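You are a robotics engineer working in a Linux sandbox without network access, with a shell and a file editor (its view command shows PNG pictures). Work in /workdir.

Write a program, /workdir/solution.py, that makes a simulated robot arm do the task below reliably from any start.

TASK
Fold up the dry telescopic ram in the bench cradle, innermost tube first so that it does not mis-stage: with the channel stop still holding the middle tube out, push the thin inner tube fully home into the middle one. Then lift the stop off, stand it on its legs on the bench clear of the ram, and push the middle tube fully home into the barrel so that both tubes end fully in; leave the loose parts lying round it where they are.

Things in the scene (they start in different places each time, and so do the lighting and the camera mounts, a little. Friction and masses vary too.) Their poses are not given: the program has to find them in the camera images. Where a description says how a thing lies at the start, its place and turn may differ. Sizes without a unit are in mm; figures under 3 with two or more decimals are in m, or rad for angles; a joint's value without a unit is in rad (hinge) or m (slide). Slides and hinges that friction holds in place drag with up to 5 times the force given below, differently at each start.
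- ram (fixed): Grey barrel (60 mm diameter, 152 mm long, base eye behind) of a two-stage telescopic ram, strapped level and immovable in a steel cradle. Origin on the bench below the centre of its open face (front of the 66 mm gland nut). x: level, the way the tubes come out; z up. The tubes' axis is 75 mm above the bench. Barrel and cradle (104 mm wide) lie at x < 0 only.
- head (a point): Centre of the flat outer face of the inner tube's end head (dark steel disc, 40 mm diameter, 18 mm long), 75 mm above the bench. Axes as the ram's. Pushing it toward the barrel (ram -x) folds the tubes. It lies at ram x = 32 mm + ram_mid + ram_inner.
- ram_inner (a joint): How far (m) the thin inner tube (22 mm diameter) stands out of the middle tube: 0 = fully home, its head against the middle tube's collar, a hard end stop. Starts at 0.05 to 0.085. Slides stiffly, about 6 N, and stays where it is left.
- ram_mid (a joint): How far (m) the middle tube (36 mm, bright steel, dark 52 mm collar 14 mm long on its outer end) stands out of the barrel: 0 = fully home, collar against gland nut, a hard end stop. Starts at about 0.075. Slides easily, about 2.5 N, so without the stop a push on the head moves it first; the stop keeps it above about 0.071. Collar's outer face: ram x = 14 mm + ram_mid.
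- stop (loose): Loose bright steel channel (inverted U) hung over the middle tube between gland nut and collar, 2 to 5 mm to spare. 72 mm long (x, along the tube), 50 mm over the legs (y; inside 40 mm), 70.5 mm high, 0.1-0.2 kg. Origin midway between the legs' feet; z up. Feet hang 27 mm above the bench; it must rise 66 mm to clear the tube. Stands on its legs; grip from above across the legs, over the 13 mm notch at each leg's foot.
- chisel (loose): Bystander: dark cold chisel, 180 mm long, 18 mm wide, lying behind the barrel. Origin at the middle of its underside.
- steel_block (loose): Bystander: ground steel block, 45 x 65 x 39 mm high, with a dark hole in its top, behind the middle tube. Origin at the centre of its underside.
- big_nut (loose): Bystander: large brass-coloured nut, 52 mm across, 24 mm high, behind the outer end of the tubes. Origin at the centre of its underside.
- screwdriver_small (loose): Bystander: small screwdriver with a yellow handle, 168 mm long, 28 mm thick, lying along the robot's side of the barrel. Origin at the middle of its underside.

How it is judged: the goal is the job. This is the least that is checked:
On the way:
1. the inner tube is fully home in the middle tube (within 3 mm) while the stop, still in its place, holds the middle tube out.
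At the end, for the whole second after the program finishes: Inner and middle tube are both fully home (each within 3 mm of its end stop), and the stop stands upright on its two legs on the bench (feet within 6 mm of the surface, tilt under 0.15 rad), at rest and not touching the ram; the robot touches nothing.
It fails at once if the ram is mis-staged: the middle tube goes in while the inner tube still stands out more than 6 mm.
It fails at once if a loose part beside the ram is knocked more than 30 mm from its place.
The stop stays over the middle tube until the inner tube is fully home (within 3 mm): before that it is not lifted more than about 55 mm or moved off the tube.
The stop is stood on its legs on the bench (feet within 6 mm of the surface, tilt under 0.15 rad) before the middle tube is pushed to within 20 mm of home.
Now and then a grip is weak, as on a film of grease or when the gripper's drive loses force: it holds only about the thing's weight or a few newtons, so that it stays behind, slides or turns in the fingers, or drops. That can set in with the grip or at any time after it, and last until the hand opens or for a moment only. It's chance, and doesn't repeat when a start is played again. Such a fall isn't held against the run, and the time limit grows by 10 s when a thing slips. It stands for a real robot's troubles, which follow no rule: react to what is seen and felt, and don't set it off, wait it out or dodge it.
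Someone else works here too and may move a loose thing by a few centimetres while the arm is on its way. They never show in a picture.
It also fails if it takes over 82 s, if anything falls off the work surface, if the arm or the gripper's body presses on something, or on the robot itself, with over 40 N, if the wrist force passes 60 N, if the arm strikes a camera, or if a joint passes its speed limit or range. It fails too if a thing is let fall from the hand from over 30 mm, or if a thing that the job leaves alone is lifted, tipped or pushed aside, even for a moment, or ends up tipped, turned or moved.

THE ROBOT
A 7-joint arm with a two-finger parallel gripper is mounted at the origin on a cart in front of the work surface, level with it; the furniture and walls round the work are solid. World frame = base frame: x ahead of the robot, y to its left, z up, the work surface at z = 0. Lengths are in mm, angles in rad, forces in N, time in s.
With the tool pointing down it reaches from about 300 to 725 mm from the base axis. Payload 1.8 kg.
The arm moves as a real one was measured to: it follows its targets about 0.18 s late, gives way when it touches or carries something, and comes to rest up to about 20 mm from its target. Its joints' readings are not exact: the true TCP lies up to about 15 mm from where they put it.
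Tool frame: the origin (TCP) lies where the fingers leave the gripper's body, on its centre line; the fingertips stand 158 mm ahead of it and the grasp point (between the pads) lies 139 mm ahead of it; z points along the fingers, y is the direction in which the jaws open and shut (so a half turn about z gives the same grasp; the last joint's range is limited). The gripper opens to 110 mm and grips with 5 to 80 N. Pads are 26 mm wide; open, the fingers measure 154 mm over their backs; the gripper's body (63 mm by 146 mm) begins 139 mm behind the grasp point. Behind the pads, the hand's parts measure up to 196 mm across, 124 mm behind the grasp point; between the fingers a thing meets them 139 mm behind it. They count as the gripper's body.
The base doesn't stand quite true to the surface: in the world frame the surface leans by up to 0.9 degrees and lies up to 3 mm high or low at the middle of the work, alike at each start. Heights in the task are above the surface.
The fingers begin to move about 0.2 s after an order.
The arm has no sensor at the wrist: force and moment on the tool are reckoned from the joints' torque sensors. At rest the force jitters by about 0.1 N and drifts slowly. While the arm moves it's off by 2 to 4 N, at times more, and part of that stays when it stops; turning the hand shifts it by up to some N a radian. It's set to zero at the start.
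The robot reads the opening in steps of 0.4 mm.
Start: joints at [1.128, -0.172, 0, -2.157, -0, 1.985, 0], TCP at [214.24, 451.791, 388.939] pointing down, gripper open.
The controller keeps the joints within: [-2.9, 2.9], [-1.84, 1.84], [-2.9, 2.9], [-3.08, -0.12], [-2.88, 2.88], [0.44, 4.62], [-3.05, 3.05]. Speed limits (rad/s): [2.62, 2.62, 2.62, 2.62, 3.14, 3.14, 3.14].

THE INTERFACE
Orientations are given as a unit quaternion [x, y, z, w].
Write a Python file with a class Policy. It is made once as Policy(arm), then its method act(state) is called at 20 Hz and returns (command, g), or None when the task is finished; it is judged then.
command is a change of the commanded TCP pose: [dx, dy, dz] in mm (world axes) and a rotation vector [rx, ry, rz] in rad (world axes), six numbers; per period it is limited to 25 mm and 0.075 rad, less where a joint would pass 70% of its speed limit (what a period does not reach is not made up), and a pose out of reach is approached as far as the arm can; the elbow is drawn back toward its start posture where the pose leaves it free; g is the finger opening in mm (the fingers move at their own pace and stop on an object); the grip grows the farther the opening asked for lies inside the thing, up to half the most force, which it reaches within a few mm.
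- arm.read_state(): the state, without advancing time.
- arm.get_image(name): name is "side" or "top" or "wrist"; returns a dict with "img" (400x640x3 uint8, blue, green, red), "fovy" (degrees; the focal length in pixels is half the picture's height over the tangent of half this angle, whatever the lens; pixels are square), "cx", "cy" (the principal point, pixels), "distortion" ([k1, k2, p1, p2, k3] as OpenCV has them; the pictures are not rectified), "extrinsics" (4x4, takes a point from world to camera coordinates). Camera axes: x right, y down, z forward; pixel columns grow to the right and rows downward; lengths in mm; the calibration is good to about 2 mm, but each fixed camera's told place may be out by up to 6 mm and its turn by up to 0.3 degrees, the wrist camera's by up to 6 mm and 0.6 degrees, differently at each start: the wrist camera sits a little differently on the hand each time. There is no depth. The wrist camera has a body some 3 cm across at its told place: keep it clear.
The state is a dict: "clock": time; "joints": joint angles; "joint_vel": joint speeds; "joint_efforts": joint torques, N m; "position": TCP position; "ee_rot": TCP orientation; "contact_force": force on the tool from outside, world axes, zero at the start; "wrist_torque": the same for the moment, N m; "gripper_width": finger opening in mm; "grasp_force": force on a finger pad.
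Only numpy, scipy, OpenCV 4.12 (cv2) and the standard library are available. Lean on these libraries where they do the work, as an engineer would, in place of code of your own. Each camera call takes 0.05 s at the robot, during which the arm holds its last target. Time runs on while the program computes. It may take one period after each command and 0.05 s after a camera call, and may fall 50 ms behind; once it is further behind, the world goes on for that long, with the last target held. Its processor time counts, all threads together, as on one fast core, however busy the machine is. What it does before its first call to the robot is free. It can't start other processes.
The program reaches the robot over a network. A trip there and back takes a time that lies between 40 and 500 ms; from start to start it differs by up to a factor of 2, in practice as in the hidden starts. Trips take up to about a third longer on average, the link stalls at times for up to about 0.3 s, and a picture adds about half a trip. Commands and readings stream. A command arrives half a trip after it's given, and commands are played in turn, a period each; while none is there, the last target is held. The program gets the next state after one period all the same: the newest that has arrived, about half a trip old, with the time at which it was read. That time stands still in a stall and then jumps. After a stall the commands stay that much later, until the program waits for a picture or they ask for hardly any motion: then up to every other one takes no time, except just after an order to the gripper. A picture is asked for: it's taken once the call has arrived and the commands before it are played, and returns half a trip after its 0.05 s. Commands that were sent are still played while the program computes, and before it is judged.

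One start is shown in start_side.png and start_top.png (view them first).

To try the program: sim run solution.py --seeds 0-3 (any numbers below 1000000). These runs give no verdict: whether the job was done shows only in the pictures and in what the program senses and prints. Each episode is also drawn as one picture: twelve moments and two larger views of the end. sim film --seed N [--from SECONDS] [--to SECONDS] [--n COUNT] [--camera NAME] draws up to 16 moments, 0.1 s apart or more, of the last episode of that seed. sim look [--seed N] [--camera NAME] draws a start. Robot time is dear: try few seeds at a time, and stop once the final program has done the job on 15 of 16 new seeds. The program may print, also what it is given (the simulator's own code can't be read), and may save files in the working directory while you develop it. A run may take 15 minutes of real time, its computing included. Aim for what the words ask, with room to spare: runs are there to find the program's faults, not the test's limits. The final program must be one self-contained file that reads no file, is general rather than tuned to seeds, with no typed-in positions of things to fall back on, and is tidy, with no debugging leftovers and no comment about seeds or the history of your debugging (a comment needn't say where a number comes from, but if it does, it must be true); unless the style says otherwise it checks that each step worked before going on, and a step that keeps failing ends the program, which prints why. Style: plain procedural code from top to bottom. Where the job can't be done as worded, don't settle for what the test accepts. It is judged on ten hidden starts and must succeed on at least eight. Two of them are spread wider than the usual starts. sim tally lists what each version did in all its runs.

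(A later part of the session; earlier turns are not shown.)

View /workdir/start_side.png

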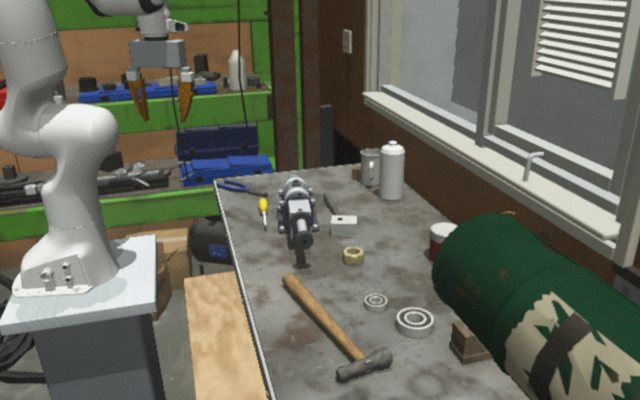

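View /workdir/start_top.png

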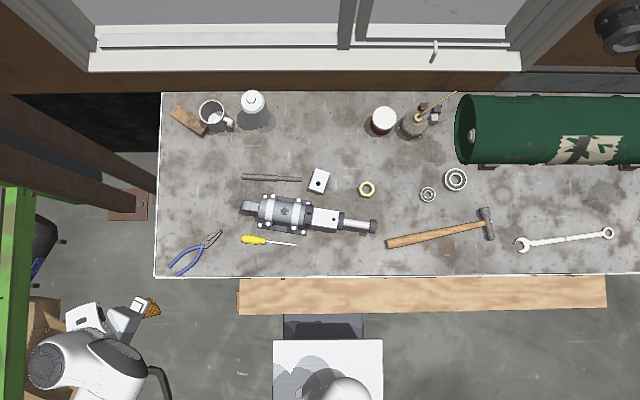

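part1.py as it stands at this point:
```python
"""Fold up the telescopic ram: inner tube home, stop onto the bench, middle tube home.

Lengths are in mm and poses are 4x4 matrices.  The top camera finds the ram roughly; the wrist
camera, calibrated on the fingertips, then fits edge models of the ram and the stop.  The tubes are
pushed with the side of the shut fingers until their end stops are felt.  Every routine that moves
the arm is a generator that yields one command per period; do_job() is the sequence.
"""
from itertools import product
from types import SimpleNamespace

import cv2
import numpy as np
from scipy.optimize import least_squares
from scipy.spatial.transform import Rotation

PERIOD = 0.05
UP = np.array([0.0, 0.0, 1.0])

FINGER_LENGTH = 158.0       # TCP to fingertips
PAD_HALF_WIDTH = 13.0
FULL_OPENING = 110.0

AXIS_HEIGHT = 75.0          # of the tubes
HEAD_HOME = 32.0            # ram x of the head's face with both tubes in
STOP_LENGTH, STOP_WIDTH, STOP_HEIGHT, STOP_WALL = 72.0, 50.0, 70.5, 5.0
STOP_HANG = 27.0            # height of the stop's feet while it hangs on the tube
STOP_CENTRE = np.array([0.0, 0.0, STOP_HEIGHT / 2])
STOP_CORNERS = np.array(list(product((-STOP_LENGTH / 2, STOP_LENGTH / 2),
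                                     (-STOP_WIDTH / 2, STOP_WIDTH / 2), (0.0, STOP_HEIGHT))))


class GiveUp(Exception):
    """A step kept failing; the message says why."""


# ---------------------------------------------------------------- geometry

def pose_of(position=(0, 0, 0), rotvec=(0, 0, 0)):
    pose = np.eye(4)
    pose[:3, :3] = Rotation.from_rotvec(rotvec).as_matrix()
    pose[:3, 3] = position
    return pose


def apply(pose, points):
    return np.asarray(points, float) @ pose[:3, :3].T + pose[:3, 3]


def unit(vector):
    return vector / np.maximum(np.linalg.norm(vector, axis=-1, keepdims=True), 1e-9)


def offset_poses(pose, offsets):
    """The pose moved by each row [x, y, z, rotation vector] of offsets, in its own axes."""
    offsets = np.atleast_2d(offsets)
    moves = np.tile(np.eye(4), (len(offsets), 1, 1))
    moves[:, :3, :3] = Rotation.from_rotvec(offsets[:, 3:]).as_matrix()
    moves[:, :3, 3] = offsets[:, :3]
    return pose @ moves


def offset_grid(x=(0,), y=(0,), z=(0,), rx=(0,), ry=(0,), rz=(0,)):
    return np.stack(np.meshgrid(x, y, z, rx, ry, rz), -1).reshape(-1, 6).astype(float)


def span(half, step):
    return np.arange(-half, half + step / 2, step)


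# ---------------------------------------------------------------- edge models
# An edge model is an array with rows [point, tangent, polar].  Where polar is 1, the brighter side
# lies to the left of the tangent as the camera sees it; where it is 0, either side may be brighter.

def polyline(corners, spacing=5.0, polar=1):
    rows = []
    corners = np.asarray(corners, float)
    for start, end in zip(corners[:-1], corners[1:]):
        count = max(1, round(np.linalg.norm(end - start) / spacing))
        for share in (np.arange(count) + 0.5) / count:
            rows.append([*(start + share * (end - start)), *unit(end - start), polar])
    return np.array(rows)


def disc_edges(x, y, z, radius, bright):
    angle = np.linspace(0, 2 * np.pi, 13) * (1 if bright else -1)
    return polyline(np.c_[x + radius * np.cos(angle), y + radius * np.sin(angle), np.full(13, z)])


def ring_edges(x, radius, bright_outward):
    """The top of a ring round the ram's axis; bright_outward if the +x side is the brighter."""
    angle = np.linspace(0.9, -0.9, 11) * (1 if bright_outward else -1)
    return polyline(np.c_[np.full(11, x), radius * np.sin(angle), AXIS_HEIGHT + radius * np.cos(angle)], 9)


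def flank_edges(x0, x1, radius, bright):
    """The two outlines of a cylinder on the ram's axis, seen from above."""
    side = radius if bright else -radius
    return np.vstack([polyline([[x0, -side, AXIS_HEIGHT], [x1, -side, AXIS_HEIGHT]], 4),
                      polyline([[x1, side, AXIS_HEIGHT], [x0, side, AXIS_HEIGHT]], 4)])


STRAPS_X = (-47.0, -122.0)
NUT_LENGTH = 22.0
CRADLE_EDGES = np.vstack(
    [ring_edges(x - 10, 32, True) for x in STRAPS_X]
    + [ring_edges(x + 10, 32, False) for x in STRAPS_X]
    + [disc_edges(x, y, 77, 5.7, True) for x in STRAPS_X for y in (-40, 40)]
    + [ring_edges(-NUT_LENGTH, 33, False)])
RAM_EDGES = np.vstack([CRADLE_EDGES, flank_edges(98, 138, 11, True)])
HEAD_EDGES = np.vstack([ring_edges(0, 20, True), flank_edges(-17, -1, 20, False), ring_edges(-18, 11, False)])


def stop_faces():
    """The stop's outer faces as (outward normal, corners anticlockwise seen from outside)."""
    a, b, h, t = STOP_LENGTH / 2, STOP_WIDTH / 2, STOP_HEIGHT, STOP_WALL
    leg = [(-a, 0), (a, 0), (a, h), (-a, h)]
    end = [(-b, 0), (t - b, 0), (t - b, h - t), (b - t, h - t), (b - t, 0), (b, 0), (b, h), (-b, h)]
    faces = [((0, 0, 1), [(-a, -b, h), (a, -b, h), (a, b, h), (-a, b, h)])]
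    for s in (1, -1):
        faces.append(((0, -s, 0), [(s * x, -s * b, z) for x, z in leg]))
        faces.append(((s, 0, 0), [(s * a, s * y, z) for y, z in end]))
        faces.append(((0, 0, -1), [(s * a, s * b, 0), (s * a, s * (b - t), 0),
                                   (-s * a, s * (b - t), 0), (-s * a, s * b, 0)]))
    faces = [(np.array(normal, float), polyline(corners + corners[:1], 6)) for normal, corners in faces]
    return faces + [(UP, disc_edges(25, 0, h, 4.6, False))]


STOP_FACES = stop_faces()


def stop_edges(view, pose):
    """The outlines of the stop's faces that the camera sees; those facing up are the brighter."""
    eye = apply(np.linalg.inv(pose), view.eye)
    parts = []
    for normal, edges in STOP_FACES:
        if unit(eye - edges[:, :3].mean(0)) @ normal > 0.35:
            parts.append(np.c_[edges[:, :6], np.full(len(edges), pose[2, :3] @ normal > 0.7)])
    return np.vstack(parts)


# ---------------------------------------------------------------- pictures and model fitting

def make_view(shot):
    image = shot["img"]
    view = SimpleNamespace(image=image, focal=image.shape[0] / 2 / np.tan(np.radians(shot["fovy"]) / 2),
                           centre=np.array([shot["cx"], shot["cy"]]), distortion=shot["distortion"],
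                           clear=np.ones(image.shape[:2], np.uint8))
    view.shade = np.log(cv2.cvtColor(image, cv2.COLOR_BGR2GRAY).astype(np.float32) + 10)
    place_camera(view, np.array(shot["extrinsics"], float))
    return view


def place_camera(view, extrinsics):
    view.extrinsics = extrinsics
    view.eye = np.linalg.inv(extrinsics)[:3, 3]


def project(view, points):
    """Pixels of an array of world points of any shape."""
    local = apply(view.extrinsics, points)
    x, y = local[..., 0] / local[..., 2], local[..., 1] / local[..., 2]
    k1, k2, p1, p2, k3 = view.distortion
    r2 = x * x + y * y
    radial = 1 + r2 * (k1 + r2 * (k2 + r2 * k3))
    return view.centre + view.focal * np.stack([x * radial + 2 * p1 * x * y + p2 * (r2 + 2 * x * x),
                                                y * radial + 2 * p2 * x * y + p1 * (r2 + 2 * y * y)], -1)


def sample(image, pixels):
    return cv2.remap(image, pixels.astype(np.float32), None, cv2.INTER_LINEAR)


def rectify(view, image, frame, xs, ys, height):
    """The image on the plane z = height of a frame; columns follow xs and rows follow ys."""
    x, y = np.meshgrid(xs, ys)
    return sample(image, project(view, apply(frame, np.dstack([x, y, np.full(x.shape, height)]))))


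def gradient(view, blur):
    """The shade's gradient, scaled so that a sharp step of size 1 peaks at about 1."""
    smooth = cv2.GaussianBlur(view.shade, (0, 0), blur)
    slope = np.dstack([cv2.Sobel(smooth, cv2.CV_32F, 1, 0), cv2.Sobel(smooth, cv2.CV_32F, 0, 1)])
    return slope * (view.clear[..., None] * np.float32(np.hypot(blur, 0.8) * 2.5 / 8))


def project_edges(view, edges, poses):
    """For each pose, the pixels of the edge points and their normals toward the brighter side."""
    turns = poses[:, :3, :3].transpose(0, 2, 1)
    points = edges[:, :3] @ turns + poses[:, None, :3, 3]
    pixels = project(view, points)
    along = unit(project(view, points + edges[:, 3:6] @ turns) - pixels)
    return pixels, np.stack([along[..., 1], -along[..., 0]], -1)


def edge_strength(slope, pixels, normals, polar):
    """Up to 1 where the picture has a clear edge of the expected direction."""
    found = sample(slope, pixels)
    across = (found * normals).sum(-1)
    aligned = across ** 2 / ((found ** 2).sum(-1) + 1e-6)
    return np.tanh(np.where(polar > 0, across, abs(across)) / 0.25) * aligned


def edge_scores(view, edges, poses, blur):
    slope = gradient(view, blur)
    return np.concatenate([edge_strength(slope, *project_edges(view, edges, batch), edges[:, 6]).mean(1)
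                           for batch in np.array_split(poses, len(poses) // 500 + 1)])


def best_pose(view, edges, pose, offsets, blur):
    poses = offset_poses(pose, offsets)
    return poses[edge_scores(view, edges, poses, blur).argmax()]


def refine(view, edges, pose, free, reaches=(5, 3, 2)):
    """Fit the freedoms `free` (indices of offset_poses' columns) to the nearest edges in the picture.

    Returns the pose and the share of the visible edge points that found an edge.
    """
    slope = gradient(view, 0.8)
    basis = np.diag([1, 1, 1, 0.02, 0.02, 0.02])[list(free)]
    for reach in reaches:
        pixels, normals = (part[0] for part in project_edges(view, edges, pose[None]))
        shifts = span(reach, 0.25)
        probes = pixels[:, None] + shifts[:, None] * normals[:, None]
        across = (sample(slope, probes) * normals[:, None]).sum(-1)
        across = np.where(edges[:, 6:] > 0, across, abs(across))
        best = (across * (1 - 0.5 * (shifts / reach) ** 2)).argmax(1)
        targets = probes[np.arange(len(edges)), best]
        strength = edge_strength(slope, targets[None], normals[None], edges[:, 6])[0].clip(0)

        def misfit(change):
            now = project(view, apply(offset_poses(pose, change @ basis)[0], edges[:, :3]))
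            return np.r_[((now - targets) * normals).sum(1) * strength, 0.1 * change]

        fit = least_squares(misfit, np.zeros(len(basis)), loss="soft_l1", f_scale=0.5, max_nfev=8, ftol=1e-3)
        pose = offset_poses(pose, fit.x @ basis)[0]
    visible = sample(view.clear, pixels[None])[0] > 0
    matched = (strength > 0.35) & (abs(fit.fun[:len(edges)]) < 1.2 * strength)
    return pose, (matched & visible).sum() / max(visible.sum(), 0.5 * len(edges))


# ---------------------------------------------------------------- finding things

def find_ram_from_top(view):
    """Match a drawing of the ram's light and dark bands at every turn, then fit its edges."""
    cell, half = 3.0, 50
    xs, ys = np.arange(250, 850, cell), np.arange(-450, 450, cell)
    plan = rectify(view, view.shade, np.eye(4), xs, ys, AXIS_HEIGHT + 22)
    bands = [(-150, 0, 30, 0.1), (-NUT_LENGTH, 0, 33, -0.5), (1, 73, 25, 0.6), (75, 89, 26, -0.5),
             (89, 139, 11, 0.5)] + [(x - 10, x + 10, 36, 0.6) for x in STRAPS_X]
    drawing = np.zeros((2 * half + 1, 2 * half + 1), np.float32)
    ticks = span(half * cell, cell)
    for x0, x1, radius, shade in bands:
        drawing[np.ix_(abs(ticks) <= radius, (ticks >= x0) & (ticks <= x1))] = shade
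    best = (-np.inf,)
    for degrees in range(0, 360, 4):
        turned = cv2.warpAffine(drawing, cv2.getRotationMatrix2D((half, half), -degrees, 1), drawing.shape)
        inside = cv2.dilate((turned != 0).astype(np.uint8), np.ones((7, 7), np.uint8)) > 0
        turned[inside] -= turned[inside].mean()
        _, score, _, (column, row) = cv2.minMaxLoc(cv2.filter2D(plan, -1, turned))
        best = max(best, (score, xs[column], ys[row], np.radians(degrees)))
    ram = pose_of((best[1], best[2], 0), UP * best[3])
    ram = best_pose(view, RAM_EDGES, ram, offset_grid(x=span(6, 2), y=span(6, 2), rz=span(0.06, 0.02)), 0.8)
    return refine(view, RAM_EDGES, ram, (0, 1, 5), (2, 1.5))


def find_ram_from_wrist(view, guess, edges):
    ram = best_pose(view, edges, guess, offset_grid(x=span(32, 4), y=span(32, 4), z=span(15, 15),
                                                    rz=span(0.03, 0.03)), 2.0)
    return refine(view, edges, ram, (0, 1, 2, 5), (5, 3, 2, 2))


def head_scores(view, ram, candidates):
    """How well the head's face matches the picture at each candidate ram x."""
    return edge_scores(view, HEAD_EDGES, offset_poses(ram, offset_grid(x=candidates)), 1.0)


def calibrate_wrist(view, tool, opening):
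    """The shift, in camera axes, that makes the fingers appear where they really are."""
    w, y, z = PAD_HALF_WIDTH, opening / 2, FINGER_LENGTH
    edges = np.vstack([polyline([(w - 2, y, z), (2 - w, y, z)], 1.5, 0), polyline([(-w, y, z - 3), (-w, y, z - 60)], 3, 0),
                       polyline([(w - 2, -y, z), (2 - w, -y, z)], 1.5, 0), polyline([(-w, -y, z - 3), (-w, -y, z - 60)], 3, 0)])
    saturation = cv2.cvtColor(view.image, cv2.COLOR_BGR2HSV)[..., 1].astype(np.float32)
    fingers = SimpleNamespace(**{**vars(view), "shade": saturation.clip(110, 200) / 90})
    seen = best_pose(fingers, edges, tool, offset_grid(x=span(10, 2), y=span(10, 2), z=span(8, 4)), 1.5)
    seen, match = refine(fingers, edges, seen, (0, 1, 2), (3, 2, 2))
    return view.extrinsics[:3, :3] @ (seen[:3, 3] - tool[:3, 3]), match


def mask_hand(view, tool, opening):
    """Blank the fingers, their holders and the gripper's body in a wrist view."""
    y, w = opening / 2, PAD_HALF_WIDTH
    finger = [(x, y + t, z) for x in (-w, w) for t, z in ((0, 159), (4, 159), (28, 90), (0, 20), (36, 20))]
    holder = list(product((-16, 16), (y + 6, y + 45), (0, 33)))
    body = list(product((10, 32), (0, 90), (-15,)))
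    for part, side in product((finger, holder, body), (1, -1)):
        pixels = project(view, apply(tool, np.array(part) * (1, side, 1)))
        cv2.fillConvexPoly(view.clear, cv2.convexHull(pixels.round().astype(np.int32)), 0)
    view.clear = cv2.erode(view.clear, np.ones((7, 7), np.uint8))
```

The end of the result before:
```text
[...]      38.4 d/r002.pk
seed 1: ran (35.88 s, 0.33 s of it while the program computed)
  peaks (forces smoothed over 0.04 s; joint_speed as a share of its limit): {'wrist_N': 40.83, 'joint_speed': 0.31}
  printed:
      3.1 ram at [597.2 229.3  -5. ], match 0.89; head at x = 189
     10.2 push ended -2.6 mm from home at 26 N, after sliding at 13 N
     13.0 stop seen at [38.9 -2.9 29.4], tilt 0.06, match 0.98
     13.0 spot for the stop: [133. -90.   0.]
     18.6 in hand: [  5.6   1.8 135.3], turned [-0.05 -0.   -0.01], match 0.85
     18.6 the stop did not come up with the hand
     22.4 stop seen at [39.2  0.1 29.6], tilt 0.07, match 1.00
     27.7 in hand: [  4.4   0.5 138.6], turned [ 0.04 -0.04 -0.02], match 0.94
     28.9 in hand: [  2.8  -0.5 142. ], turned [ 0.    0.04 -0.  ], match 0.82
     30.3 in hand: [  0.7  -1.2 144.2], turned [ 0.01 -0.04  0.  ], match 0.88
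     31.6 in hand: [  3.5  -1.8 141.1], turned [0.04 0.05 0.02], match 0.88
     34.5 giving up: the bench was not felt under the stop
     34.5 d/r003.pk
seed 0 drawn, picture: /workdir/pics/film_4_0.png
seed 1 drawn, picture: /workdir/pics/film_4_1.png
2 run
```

```bash
cd /workdir; cat > lg.py <<'E'
import pickle,sys,numpy as np,cv2
np.set_printoptions(precision=1,suppress=True,linewidth=170)
L,I=pickle.load(open(sys.argv[1],'rb'));a,b,k=float(sys.argv[2]),float(sys.argv[3]),int(sys.argv[4])
for s in L[::k]:
    if a<=s['clock']<=b: print('%.2f'%s['clock'],s['goal'],s['tip']-s['goal'],s['bias'],s['contact_force'],'%.1f %.0f %.1f'%(s['gripper_width'],s['g'],s['grasp_force']))
W=[r['img'].copy() for n,r,s in I if n=='wrist'][1:]
W+=[W[0]*0]*(-len(W)%3)
cv2.imwrite('m.png',np.vstack([np.hstack(W[i:i+3]) for i in range(0,len(W),3)]))
E
python3 lg.py d/r003.pk 13 35 4
```

View /workdir/m.png

View /workdir/pics/film_4_0.png

```text
13.33 [569.9 137.4 136.1] [ -3.8 -33.1   0.8] [ 0.8  2.9 -1.3] [0.9 1.2 0.3] 110.0 82 0.0
13.53 [580.7 179.8 125. ] [-14.5 -65.4  12.1] [ 0.8  2.9 -1.3] [ 1.6 -0.8  0. ] 85.4 82 0.0
13.73 [584.3 193.9 121.3] [-13.5 -39.2  10.7] [ 0.8  2.9 -1.3] [ 0.8  1.9 -0.3] 82.0 82 0.0
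13.93 [584.3 193.9 121.3] [-7.5  1.  -0.8] [ 0.8  2.9 -1.3] [ 0.8  3.4 -2. ] 82.0 82 0.0
14.13 [584.3 193.9 121.3] [-2.9  6.4 -6.9] [ 0.8  2.9 -1.3] [ 1.3  1.8 -0.1] 82.0 82 0.0
14.33 [584.3 193.9 121.3] [-0.3  4.7 -5.6] [ 0.8  2.9 -1.3] [0.6 1.7 0.3] 82.0 82 0.0
14.53 [584.3 193.9 108.1] [0.2 4.7 8. ] [ 0.8  1.  -1.3] [-0.   1.9 -0.6] 82.0 82 0.0
14.73 [584.3 193.9  80.1] [ 0.1  3.7 34.8] [ 0.7 -0.7 -1.3] [0.8 1.7 1.2] 82.0 82 0.0
14.93 [584.3 193.9  54.1] [-2.   0.9 45.6] [ 1.2 -1.4 -1.3] [-0.4  2.2  1.7] 82.0 82 0.0
15.13 [584.3 193.9  46.3] [-2.1 -0.5 22.4] [ 1.8 -1.5 -1.3] [0.9 0.4 1.1] 82.0 82 0.0
15.33 [584.3 193.9  46.3] [-2.6 -1.1 -1.7] [ 1.8 -1.5 -1.3] [ 1.3  0.9 -1.9] 82.0 82 0.0
15.53 [584.3 193.9  46.3] [-2.4 -1.3 -5.6] [ 2.  -1.3 -0.7] [ 2.1  1.1 -0.2] 82.0 82 0.0
15.73 [584.3 193.9  46.3] [-2.2 -1.3 -5.6] [ 2.9 -0.8  1.5] [ 1.5  1.1 -0.3] 82.0 82 0.0
15.93 [584.3 193.9  46.3] [-2.1 -1.4 -5.5] [ 3.8 -0.3  3.8] [ 0.9  1.1 -0.5] 82.0 82 0.0
16.13 [584.3 193.9  46.3] [-0.6 -0.9 -4.4] [4.3 0.2 5.7] [ 0.6 -0.1 -0.3] 82.0 82 0.0
16.33 [584.3 193.9  46.3] [ 1.6 -0.2 -2.5] [4.  0.3 7. ] [ 0.4  1.  -0.2] 82.0 82 0.0
16.53 [584.3 193.9  46.3] [ 2.9  0.2 -1.1] [3.  0.3 7.6] [ 0.1  1.  -0.1] 82.0 82 0.0
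16.73 [584.3 193.9  46.3] [ 3.2  0.6 -0.1] [1.8 0.1 7.8] [-0.4  0.9  0.6] 82.0 82 0.0
16.93 [584.3 193.9  46.3] [3.4 0.9 0.6] [ 0.4 -0.2  7.7] [-0.4  1.   0.2] 82.0 82 0.0
17.13 [584.3 193.9  46.3] [3.5 1.  0.8] [ 0.1 -0.3  7.6] [-0.6  1.   0.4] 82.0 38 0.0
17.33 [584.3 193.9  46.3] [3.5 1.  0.9] [ 0.1 -0.3  7.6] [-0.5  1.2  0.2] 79.0 38 0.0
17.53 [584.3 193.9  46.3] [2.9 1.1 0.9] [ 0.1 -0.3  7.6] [-0.2  1.4 -0.5] 48.8 38 39.6
17.73 [584.3 193.9  46.3] [2.9 1.1 0.9] [ 0.1 -0.3  7.6] [-0.3  1.6 -0.8] 48.8 38 39.6
17.93 [587.2 195.   64.5] [ -0.   -0.  -17.3] [-1.4 -0.9  7.6] [-0.3  1.8 -0.6] 48.8 38 39.6
18.13 [587.2 195.   76.3] [  0.2   0.  -27.9] [-1.4 -0.9  7.6] [ 0.   1.  -3.3] 48.8 38 39.6
18.33 [587.2 195.   76.3] [  0.2   0.  -13.9] [-1.4 -0.9  7.6] [-0.4  0.9 -2.1] 48.8 38 39.6
18.53 [587.2 195.   76.3] [ 0.3  0.  -3.4] [-1.4 -0.9  7.6] [-0.5  1.9 -2.9] 48.8 38 39.6
18.89 [587.2 195.   68.8] [0.3 0.  4.4] [-1.5 -0.9  7.6] [-0.3  1.7 -2.1] 48.8 38 39.6
19.09 [587.2 195.   50.9] [ 0.2  0.  22.3] [-1.6 -0.9  7.6] [-0.2  1.6 -1.7] 48.8 38 39.6
19.29 [587.2 195.   47.2] [-0.7  0.1 23.1] [-1.6 -0.9  7.6] [3.1 2.5 0.1] 48.8 38 39.6
19.49 [587.2 195.   47.2] [-1.7  0.3 12.4] [-1.6 -0.9  7.6] [2.1 1.1 0.5] 48.8 38 39.6
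19.69 [587.2 195.   47.2] [-2.1  0.4  7.9] [-1.6 -0.9  7.6] [0.9 2.1 0.4] 48.8 76 39.6
19.89 [587.2 195.   47.2] [-2.1  0.4  7.9] [-1.6 -0.9  7.6] [ 1.   2.  -0.5] 48.8 76 39.6
20.09 [587.2 195.   47.2] [-2.  -0.4  7.8] [-1.6 -0.9  7.6] [ 0.1  0.7 -0.7] 72.2 76 0.0
20.29 [587.2 195.   73.6] [ -1.6  -1.6 -18.7] [-0.9 -0.4  7.6] [ 0.2  0.8 -0.7] 76.0 76 0.0
20.49 [587.2 195.  114.4] [ -0.5  -1.2 -57.4] [-0.4  0.2  7.6] [ 0.  -0.1 -2.5] 76.0 76 0.0
20.69 [587.2 195.  122.2] [  3.8   0.5 -36.8] [-0.7  0.3  7.6] [-0.2  0.2  0.7] 76.0 76 0.0
20.89 [587.2 195.  122.2] [6.2 1.4 1.6] [-0.7  0.3  7.6] [1.5 0.4 0.1] 76.0 76 0.0
21.09 [586.7 193.2 122.7] [6.  3.1 8. ] [-0.7  0.3  7.6] [2.4 0.8 0.1] 76.0 110 0.0
21.29 [576.4 160.6 130.8] [15.9 35.4 -1.4] [-0.7  0.3  7.6] [ 2.6  1.6 -0.6] 76.0 110 0.0
21.49 [563.  117.7 141.4] [ 29.3  67.9 -13.2] [-0.7  0.3  7.6] [0.8 4.6 0.3] 104.0 110 0.0
21.69 [558.5 103.4 145. ] [ 28.   41.8 -11.6] [-0.7  0.3  7.6] [ 0.6  1.9 -1. ] 110.0 110 0.0
21.89 [558.5 103.4 145. ] [17.6  0.2  1.2] [-0.7  0.3  7.6] [-0.5 -1.2  0.8] 110.0 110 0.0
22.09 [558.5 103.4 145. ] [10.5 -4.7  6.3] [-0.7  0.3  7.6] [ 1.5  1.2 -0.2] 110.0 110 0.0
22.29 [558.5 103.4 145. ] [ 7.7 -2.2  4.5] [-0.7  0.3  7.6] [1.6 0.7 0.2] 110.0 110 0.0
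22.65 [562.8 117.4 141.3] [  3.  -16.1   7.8] [-0.7  0.3  7.6] [1.5 1.  0.6] 110.0 82 0.0
22.85 [575.6 159.4 130.3] [-10.3 -55.5  18.8] [-0.7  0.3  7.6] [2.  0.1 0.7] 105.1 82 0.0
23.05 [585.4 191.4 122. ] [-22.4 -63.7  23.4] [-0.7  0.3  7.6] [-0.2  1.6  0.6] 82.4 82 0.0
23.25 [585.9 193.1 121.5] [-17.  -20.4  14.6] [-0.7  0.3  7.6] [1.8 1.3 0. ] 82.0 82 0.0
23.45 [585.9 193.1 121.5] [-10.1   1.5   4.5] [-0.7  0.3  7.6] [ 2.1  3.4 -0.6] 82.0 82 0.0
23.65 [585.9 193.1 121.5] [-6.5  0.3  3.1] [-0.7  0.3  7.6] [ 1.5  2.4 -0. ] 82.0 82 0.0
23.85 [585.9 193.1 117.9] [-5.1  0.1  7.9] [0.3 0.3 7.6] [ 2.2  1.4 -0.2] 82.0 82 0.0
24.05 [585.9 193.1  95.1] [-5.   0.1 30.7] [2.3 0.2 7.6] [ 1.9  1.5 -0.7] 82.0 82 0.0
24.25 [585.9 193.1  66. ] [-4.7 -0.3 53.5] [4.3 0.3 7.6] [0.4 1.8 2.3] 82.0 82 0.0
24.45 [585.9 193.1  47.5] [-0.1  0.5 46.9] [5.  0.3 7.6] [1.1 0.8 0.6] 82.0 82 0.0
24.65 [585.9 193.1  46.5] [ 1.3  0.5 16.5] [5.  0.2 7.6] [ 2.2  1.9 -0.7] 82.0 82 0.0
24.85 [585.9 193.1  46.5] [1.1 0.2 3.1] [5.  0.2 7.6] [ 1.1  0.8 -0.2] 82.0 82 0.0
25.05 [585.9 193.1  46.5] [1.6 0.4 3.1] [4.5 0.1 6.7] [ 1.5  1.1 -0. ] 82.0 82 0.0
25.25 [585.9 193.1  46.5] [1.6 0.4 3.1] [ 3.9 -0.   5.4] [1.7 1.4 0.3] 82.0 82 0.0
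25.45 [585.9 193.1  46.5] [1.8 0.3 3.1] [ 3.2 -0.2  4.2] [1.7 1.4 0.2] 82.0 82 0.0
25.65 [585.9 193.1  46.5] [1.9 0.3 3.2] [ 2.5 -0.3  2.9] [ 1.7  1.4 -0. ] 82.0 82 0.0
25.85 [585.9 193.1  46.5] [1.9 0.3 2.9] [ 1.7 -0.4  1.7] [ 2.   1.8 -0. ] 82.0 82 0.0
26.05 [585.9 193.1  46.5] [1.2 0.1 1.6] [ 1.1 -0.5  0.9] [ 2.6  0.9 -0.2] 82.0 82 0.0
26.25 [585.9 193.1  46.5] [ 0.4 -0.1  0.4] [ 1.1 -0.5  0.9] [ 1.9  1.5 -0.8] 82.0 38 0.0
26.45 [585.9 193.1  46.5] [ 0.1 -0.3 -0.2] [ 1.1 -0.5  0.9] [ 2.   1.1 -0.8] 65.0 38 0.0
26.65 [585.9 193.1  46.5] [ 0.2 -0.3 -0.5] [ 1.1 -0.5  0.9] [ 2.4  1.5 -1.5] 48.4 38 39.9
26.85 [586.2 192.8  48.2] [ 0.   0.  -2.1] [ 1.  -0.3  0.9] [ 2.4  1.5 -1.5] 48.4 38 39.9
27.05 [586.2 192.8  70.6] [ -0.   -0.  -24.5] [ 1.  -0.3  0.9] [ 2.4  1.5 -1.6] 48.4 38 39.9
27.25 [586.2 192.8  76.5] [  0.4   0.1 -28.4] [ 1.  -0.3  0.9] [-0.3  0.6 -4.6] 48.4 38 39.9
27.45 [586.2 192.8  76.5] [  0.7   0.1 -16.6] [ 1.  -0.3  0.9] [-0.7  1.2 -3.9] 48.4 38 39.9
27.65 [586.2 192.8  76.5] [  0.9   0.1 -11. ] [ 1.  -0.3  0.9] [-1.   1.2 -3.2] 48.4 38 39.9
28.02 [586.2 192.8  93.9] [  0.9   0.1 -28.3] [ 0.6 -0.4  0.9] [-1.   1.2 -2.3] 48.4 38 39.9
28.22 [586.2 192.8 126.1] [  0.9   0.1 -58.7] [ 0.3 -0.4  0.9] [ 1.4  1.9 -5.8] 48.4 38 39.9
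28.42 [586.2 192.8 143.5] [  1.3  -0.2 -54.3] [-0.2 -0.4  0.9] [-0.7 -0.2 -4.2] 48.4 38 39.9
28.62 [586.2 192.8 143.5] [  4.   -0.5 -17.7] [-0.2 -0.4  0.9] [ 1.9  1.4 -1.4] 48.4 38 39.9
28.82 [586.2 192.8 143.5] [ 5.  -0.2 -2. ] [-0.2 -0.4  0.9] [ 2.1  0.7 -1.1] 48.4 38 39.9
29.18 [570.5 183.2 143.5] [20.   9.1 -2.5] [-0.2 -0.4  0.9] [ 2.8  2.2 -2.6] 48.4 38 39.9
29.38 [535.1 161.7 143.5] [53.3 29.2 -4.2] [-0.2 -0.4  0.9] [ 3.1  2.7 -0.9] 48.4 38 39.9
29.57 [497.6 138.8 143.5] [68.8 38.1 -9.7] [-0.2 -0.4  0.9] [ 3.   2.4 -2. ] 48.4 38 39.9
29.77 [475.3 125.3 143.5] [55.4 27.8 -8.5] [-0.2 -0.4  0.9] [ 0.9  2.  -2.4] 48.4 38 39.9
29.98 [474.2 124.6 143.5] [19.5  5.1 -4.2] [-0.2 -0.4  0.9] [-0.3  0.7 -1.5] 48.4 38 39.9
30.18 [474.2 124.6 143.5] [ 0.  -3.1 -1.5] [-0.2 -0.4  0.9] [ 0.5  2.3 -1.3] 48.4 38 39.9
30.53 [474.3 124.8 136.8] [-2.1 -3.4  4.6] [0.2 0.3 0.9] [ 2.3  3.8 -2.2] 48.4 38 39.9
30.73 [474.8 125.6  97.1] [-2.2 -3.9 43.8] [1.  1.6 0.9] [ 2.5  4.2 -1.9] 48.4 38 39.9
30.93 [475.4 126.5  52.8] [-1.  -1.6 72.6] [1.2 2.1 0.9] [1.6 1.  0.3] 48.4 38 39.9
31.13 [475.5 126.8  38.6] [-2.2  1.2 42.5] [1.3 1.7 0.9] [ 0.1  1.1 -1.3] 48.4 38 39.9
31.33 [475.5 126.8  38.6] [-5.6  0.8  1.2] [1.3 1.7 0.9] [ 0.4  0.2 -3.7] 48.4 38 39.9
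31.53 [475.5 126.8  38.6] [-6.5 -0.1 -8.6] [1.3 1.7 0.9] [ 0.9  0.1 -0.9] 48.4 38 39.9
31.90 [475.5 126.8  30.6] [-5.3 -0.2  0.6] [3.6 1.7 0.9] [-0.6  1.2 -1.3] 48.4 38 39.9
32.10 [475.5 126.8  22.6] [-4.3  0.   8.8] [5.5 1.8 0.9] [-0.4  1.1 -1.4] 48.4 38 39.9
32.30 [475.5 126.8  14.6] [-2.2 -0.1 14. ] [6.7 1.7 0.9] [ 0.   0.5 -0.1] 48.4 38 39.9
32.50 [475.5 126.8   6.6] [-1.2 -0.7 13.7] [7.3 1.9 0.9] [-2.8  2.6  9.4] 48.4 38 39.9
32.70 [475.5 126.8  -1.4] [ 2.2  0.4 21.5] [6.8 1.9 0.9] [-2.1  0.2  8.2] 48.4 38 39.9
32.90 [475.5 126.8  -9.4] [ 5.3  1.4 29.2] [5.1 1.5 0.9] [-1.9  0.1 12.5] 48.4 38 39.9
33.10 [475.5 126.8 -17.4] [ 8.4  2.6 36.7] [2.2 0.7 0.9] [-3.5 -0.2 17.1] 48.4 38 39.9
33.30 [475.5 126.8 -25.4] [10.1  3.4 44.3] [-1.  -0.6  0.9] [-3.7 -0.5 22.8] 48.4 38 39.9
33.50 [475.5 126.8 -33.4] [11.2  4.2 51.7] [-4.2 -2.1  0.9] [-5.3 -0.3 27.7] 48.4 38 39.9
33.70 [475.5 126.8 -41.4] [11.6  5.5 58.5] [-7.4 -4.1  0.9] [-4.8 -0.3 31.9] 48.0 38 40.0
33.90 [475.5 126.8 -18.4] [11.7  5.8 35. ] [-7.4 -4.1  0.9] [-7.5 -1.  40.8] 48.0 38 40.0
34.10 [475.5 126.8  11.9] [11.8  5.7  5.3] [-7.4 -4.1  0.9] [-2.9 -0.4 26. ] 48.0 38 40.0
34.30 [475.5 126.8  13.8] [11.2  4.3  5.3] [-7.4 -4.1  0.9] [1.9 0.4 5.9] 48.0 38 40.0
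34.50 [475.5 126.8  13.8] [8.4 3.6 5.1] [-7.4 -4.1  0.9] [1.2 0.6 5.9] 48.0 38 40.0
```

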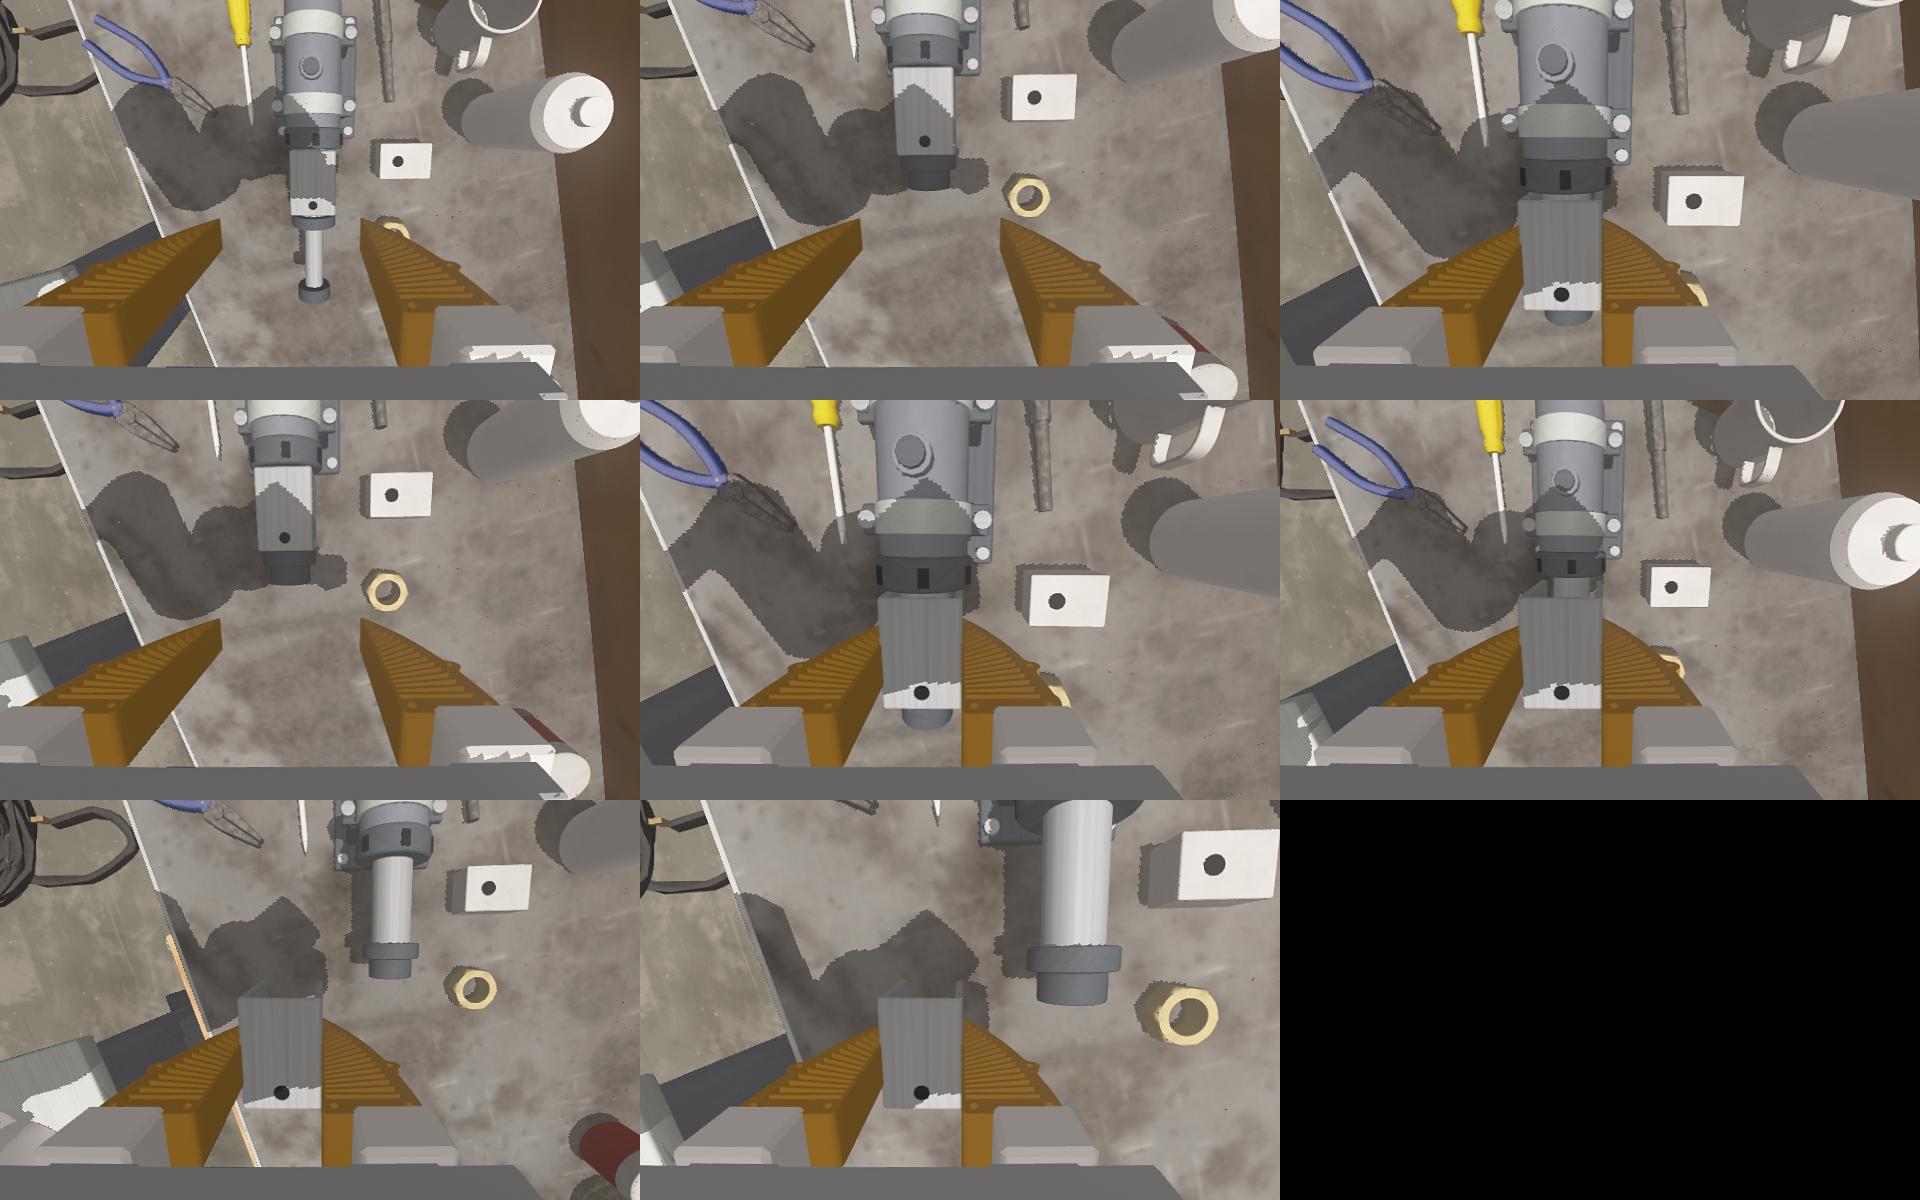

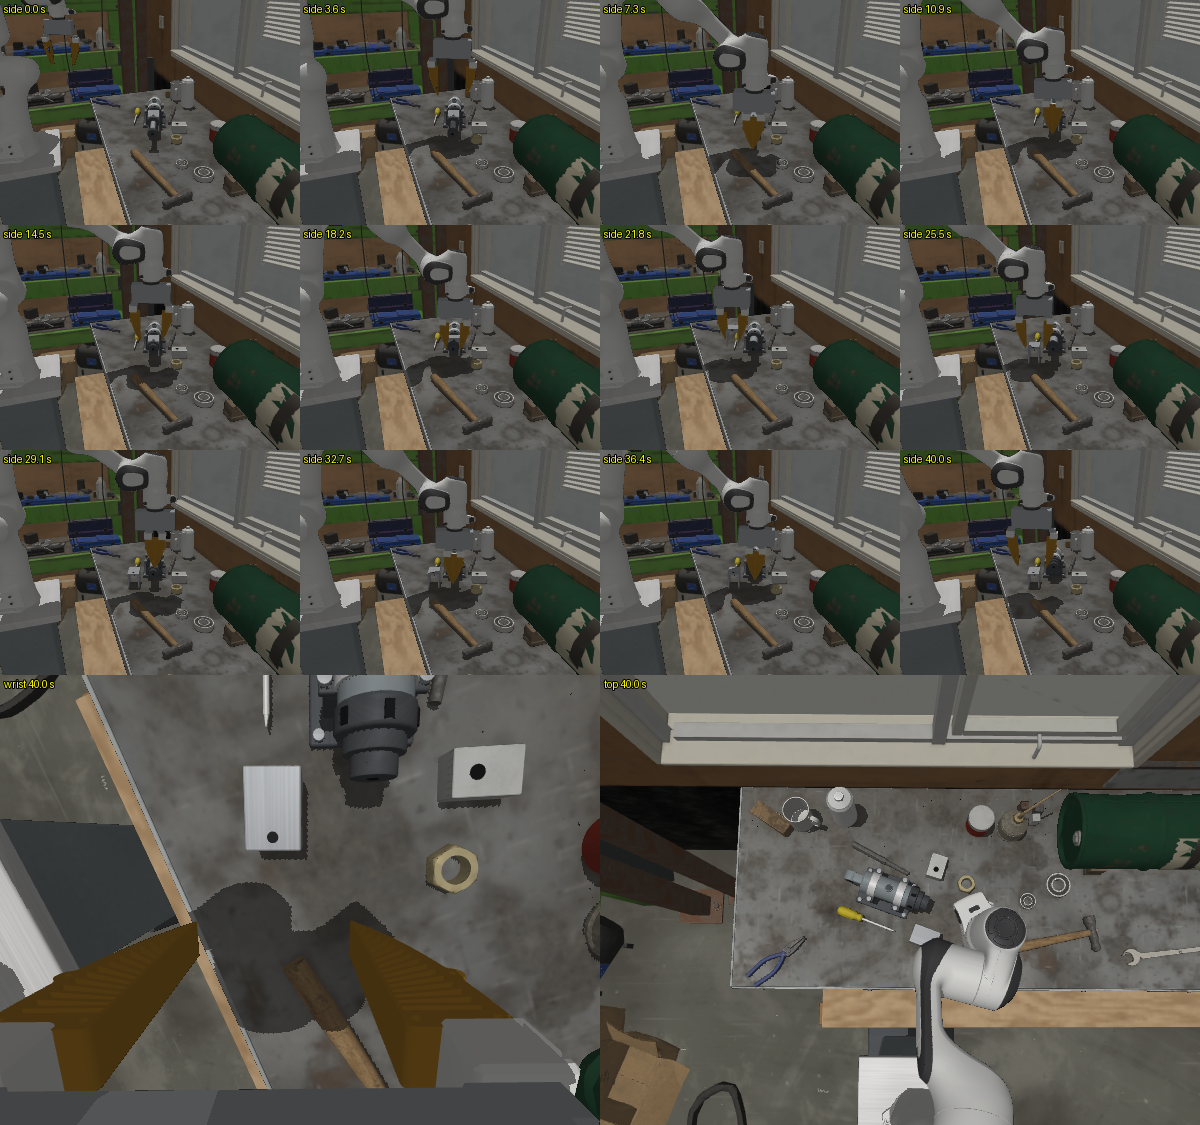

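```bash
cd /workdir; python3 - <<'E'
s=open('part1.py').read()
s=s.replace('view.shade = np.log(cv2.cvtColor(image, cv2.COLOR_BGR2GRAY).astype(np.float32) + 10)','view.shade = np.log(image[..., 0].astype(np.float32) + 10)    # in blue, the fingers are dark')
s=s.replace('np.where(polar > 0, across, abs(across))','np.maximum(across, (polar - 1) * across)')
s=s.replace('across = np.where(edges[:, 6:] > 0, across, abs(across))','across = np.maximum(across, (edges[:, 6:] - 1) * across)')
s=s.replace('pose[2, :3] @ normal > 0.7)])','0.5 * (pose[2, :3] @ normal > 0.7))])')
s=s.replace("""# lies to the left of the tangent as the camera sees it; where it is 0, either side may be brighter.""","""# lies to the left of the tangent as the camera sees it; an edge the other way round counts 1 - polar.""")
open('part1.py','w').write(s)
E
cat > cal.py <<'E'
import pickle,glob,sys
exec(open('part1.py').read());exec(open('part2.py').read())
np.set_printoptions(precision=2,suppress=True,linewidth=150)
def tool(st):return pose_of(st['position'],Rotation.from_quat(st['ee_rot']).as_rotvec())
def views(f):
    L,I=pickle.load(open(f,'rb'))
    v=make_view(I[0][1]);T=tool(I[0][2]);mount=v.extrinsics@T;sh,m=calibrate_wrist(v,T,I[0][2]['gripper_width'])
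    top=make_view(I[1][1]);V=[]
    for n,r,st in I[2:]:
        if n!='wrist':continue
        v=make_view(r);v.tool=np.linalg.inv(v.extrinsics)@mount;place_camera(v,pose_of(sh)@v.extrinsics);v.w=st['gripper_width'];v.t=st['clock'];mask_hand(v,v.tool,v.w);V.append(v)
    return top,V
def resid(v,e,p):
    sl=gradient(v,.8);px,n=(a[0] for a in project_edges(v,e,p[None]));s=span(3,.1)
    a=(sample(sl,px[:,None]+s[:,None]*n[:,None])*n[:,None]).sum(-1);return px+s[a.argmax(1)][:,None]*n,n,(a.max(1)>.2)*1.
def draw(v,items,f=2):
    im=v.image.copy();im[v.clear==0]//=2;im=cv2.resize(im,None,fx=f,fy=f,interpolation=cv2.INTER_CUBIC)
    for e,p in items:
        for u in project(v,apply(p,e[:,:3])): cv2.circle(im,tuple(((u+.5)*f-.5).round().astype(int).tolist()),1,(0,0,255),-1)
    return im
if __name__=='__main__':
  for f in('d/r002.pk','d/r003.pk'):
    top,V=views(f);rt,m=find_ram_from_top(top);ram,m=find_ram_from_wrist(V[0],rt,RAM_EDGES)
    for v in V:
        if v.w<60: v.clear[:340]=1;g=v.tool@pose_of((4,0,177))@pose_of(rotvec=(0,np.pi,0))
        elif v.t<24: g=ram@pose_of((37,0,30))
        else: g=ram@pose_of((58,-87,0))
        p,m=fit_stop(v,g,offset_grid(x=span(8,2),y=span(8,2)),(0,1,2,5))
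        e=np.vstack([STOP_FACES[0][1],STOP_FACES[-1][1]]);t,n,w=resid(v,e,p);nh=len(STOP_FACES[0][1])
        def fn(q):
            P=e[:,:3].copy();P[:nh,1]*=q[4]/50;P[nh:,:2]=(P[nh:,:2]-[25,0])*q[6]/4.6+[q[5],0]
            return ((project(v,apply(offset_poses(p,[*q[:3],0,0,q[3]])[0],P))-t)*n).sum(1)*w
        r=least_squares(fn,[0,0,0,0,50,25,4.6],loss='soft_l1',f_scale=.3)
        p6,m6=refine(v,stop_edges(v,p),p,range(6))
        print('%.1f'%v.t,'%.2f'%m,apply(np.linalg.inv(v.tool if v.w<60 else ram),p[:3,3]),r.x,np.std(r.fun).round(2),(np.linalg.inv(p)@p6)[:2,2])
    # ram
    v=V[0];e=RAM_EDGES;t,n,w=resid(v,e,ram);d=((t-project(v,apply(ram,e[:,:3])))*n).sum(1)
    print([np.median(x).round(2) for x in np.split(d,[10,20,30,40,52,64,76,88,98,108])])
E
python3 cal.py
```

```text
3.9 0.94 [37.6   0.07 33.73] [-1.05  0.25  6.36  0.   48.98 23.73  4.74] 0.48 [-0.03  0.02]
14.1 1.00 [34.82 -1.05 30.37] [ 0.1   0.   -0.49  0.   50.51 24.44  4.98] 0.23 [-0.09 -0.02]
18.9 0.94 [  5.44  -0.4  177.47] [-0.77  0.19  1.45  0.   49.26 24.82  5.12] 0.81 [-0.04 -0.03]
20.1 0.96 [  5.92  -0.31 177.02] [-0.58  0.14  1.52 -0.   49.22 24.55  4.99] 0.75 [-0.03 -0.03]
21.2 0.94 [  6.17  -0.28 176.72] [-0.46  0.07  1.28 -0.   49.01 24.76  5.03] 0.91 [-0.03 -0.03]
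22.5 0.96 [  6.23  -0.27 176.6 ] [-0.49  0.1   1.4  -0.   49.08 24.68  5.01] 0.71 [-0.03 -0.03]
28.2 1.00 [ 53.59 -86.56   1.56] [ 0.37  0.17  1.47 -0.   49.94 24.24  4.95] 0.28 [-0.06 -0.01]
38.6 1.00 [ 53.52 -86.4    1.11] [ 0.07 -0.09 -0.94 -0.   50.82 24.47  4.87] 0.36 [-0.11  0.02]
[np.float64(0.1), np.float64(-0.2), np.float64(0.3), np.float64(0.2), np.float64(-0.6), np.float64(-0.6), np.float64(0.1), np.float64(-0.4), np.float64(0.8), np.float64(-0.3), np.float64(-0.1)]
3.3 0.87 [37.22 -0.6  33.35] [-0.74 -0.04  5.01 -0.   48.51 23.98  4.81] 0.47 [-0.11 -0.06]
13.1 1.00 [34.86 -2.45 28.4 ] [-0.02 -0.05 -0.52 -0.   50.41 24.53  5.14] 0.33 [-0.07  0.01]
18.8 0.88 [  2.7   -0.68 176.72] [-0.81  0.21  1.46  0.   49.31 24.77  5.06] 0.49 [-0.03 -0.02]
22.6 1.00 [35.16 -3.17 28.11] [ 0.13  0.06  0.49  0.   49.9  24.48  5.19] 0.33 [-0.06 -0.05]
27.9 0.92 [  4.4   -0.6  176.12] [-1.2   0.31  1.96 -0.   49.1  24.85  5.04] 0.71 [-0.1  -0.02]
29.0 0.85 [  4.58  -0.54 175.9 ] [-0.96  0.21  1.62  0.   49.14 24.98  4.98] 0.62 [-0.04  0.  ]
30.5 0.88 [  4.98  -0.47 175.45] [-0.76  0.28  1.48  0.   48.96 24.8   5.06] 0.73 [-0.05  0.  ]
31.8 0.88 [  5.02  -0.53 175.58] [-0.7   0.25  1.41  0.   49.11 24.89  5.05] 0.61 [-0.04 -0.  ]
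[np.float64(0.1), np.float64(-0.35), np.float64(0.4), np.float64(0.4), np.float64(-0.25), np.float64(-0.35), np.float64(0.0), np.float64(-0.45), np.float64(1.4), np.float64(0.3), np.float64(1.2)]
```

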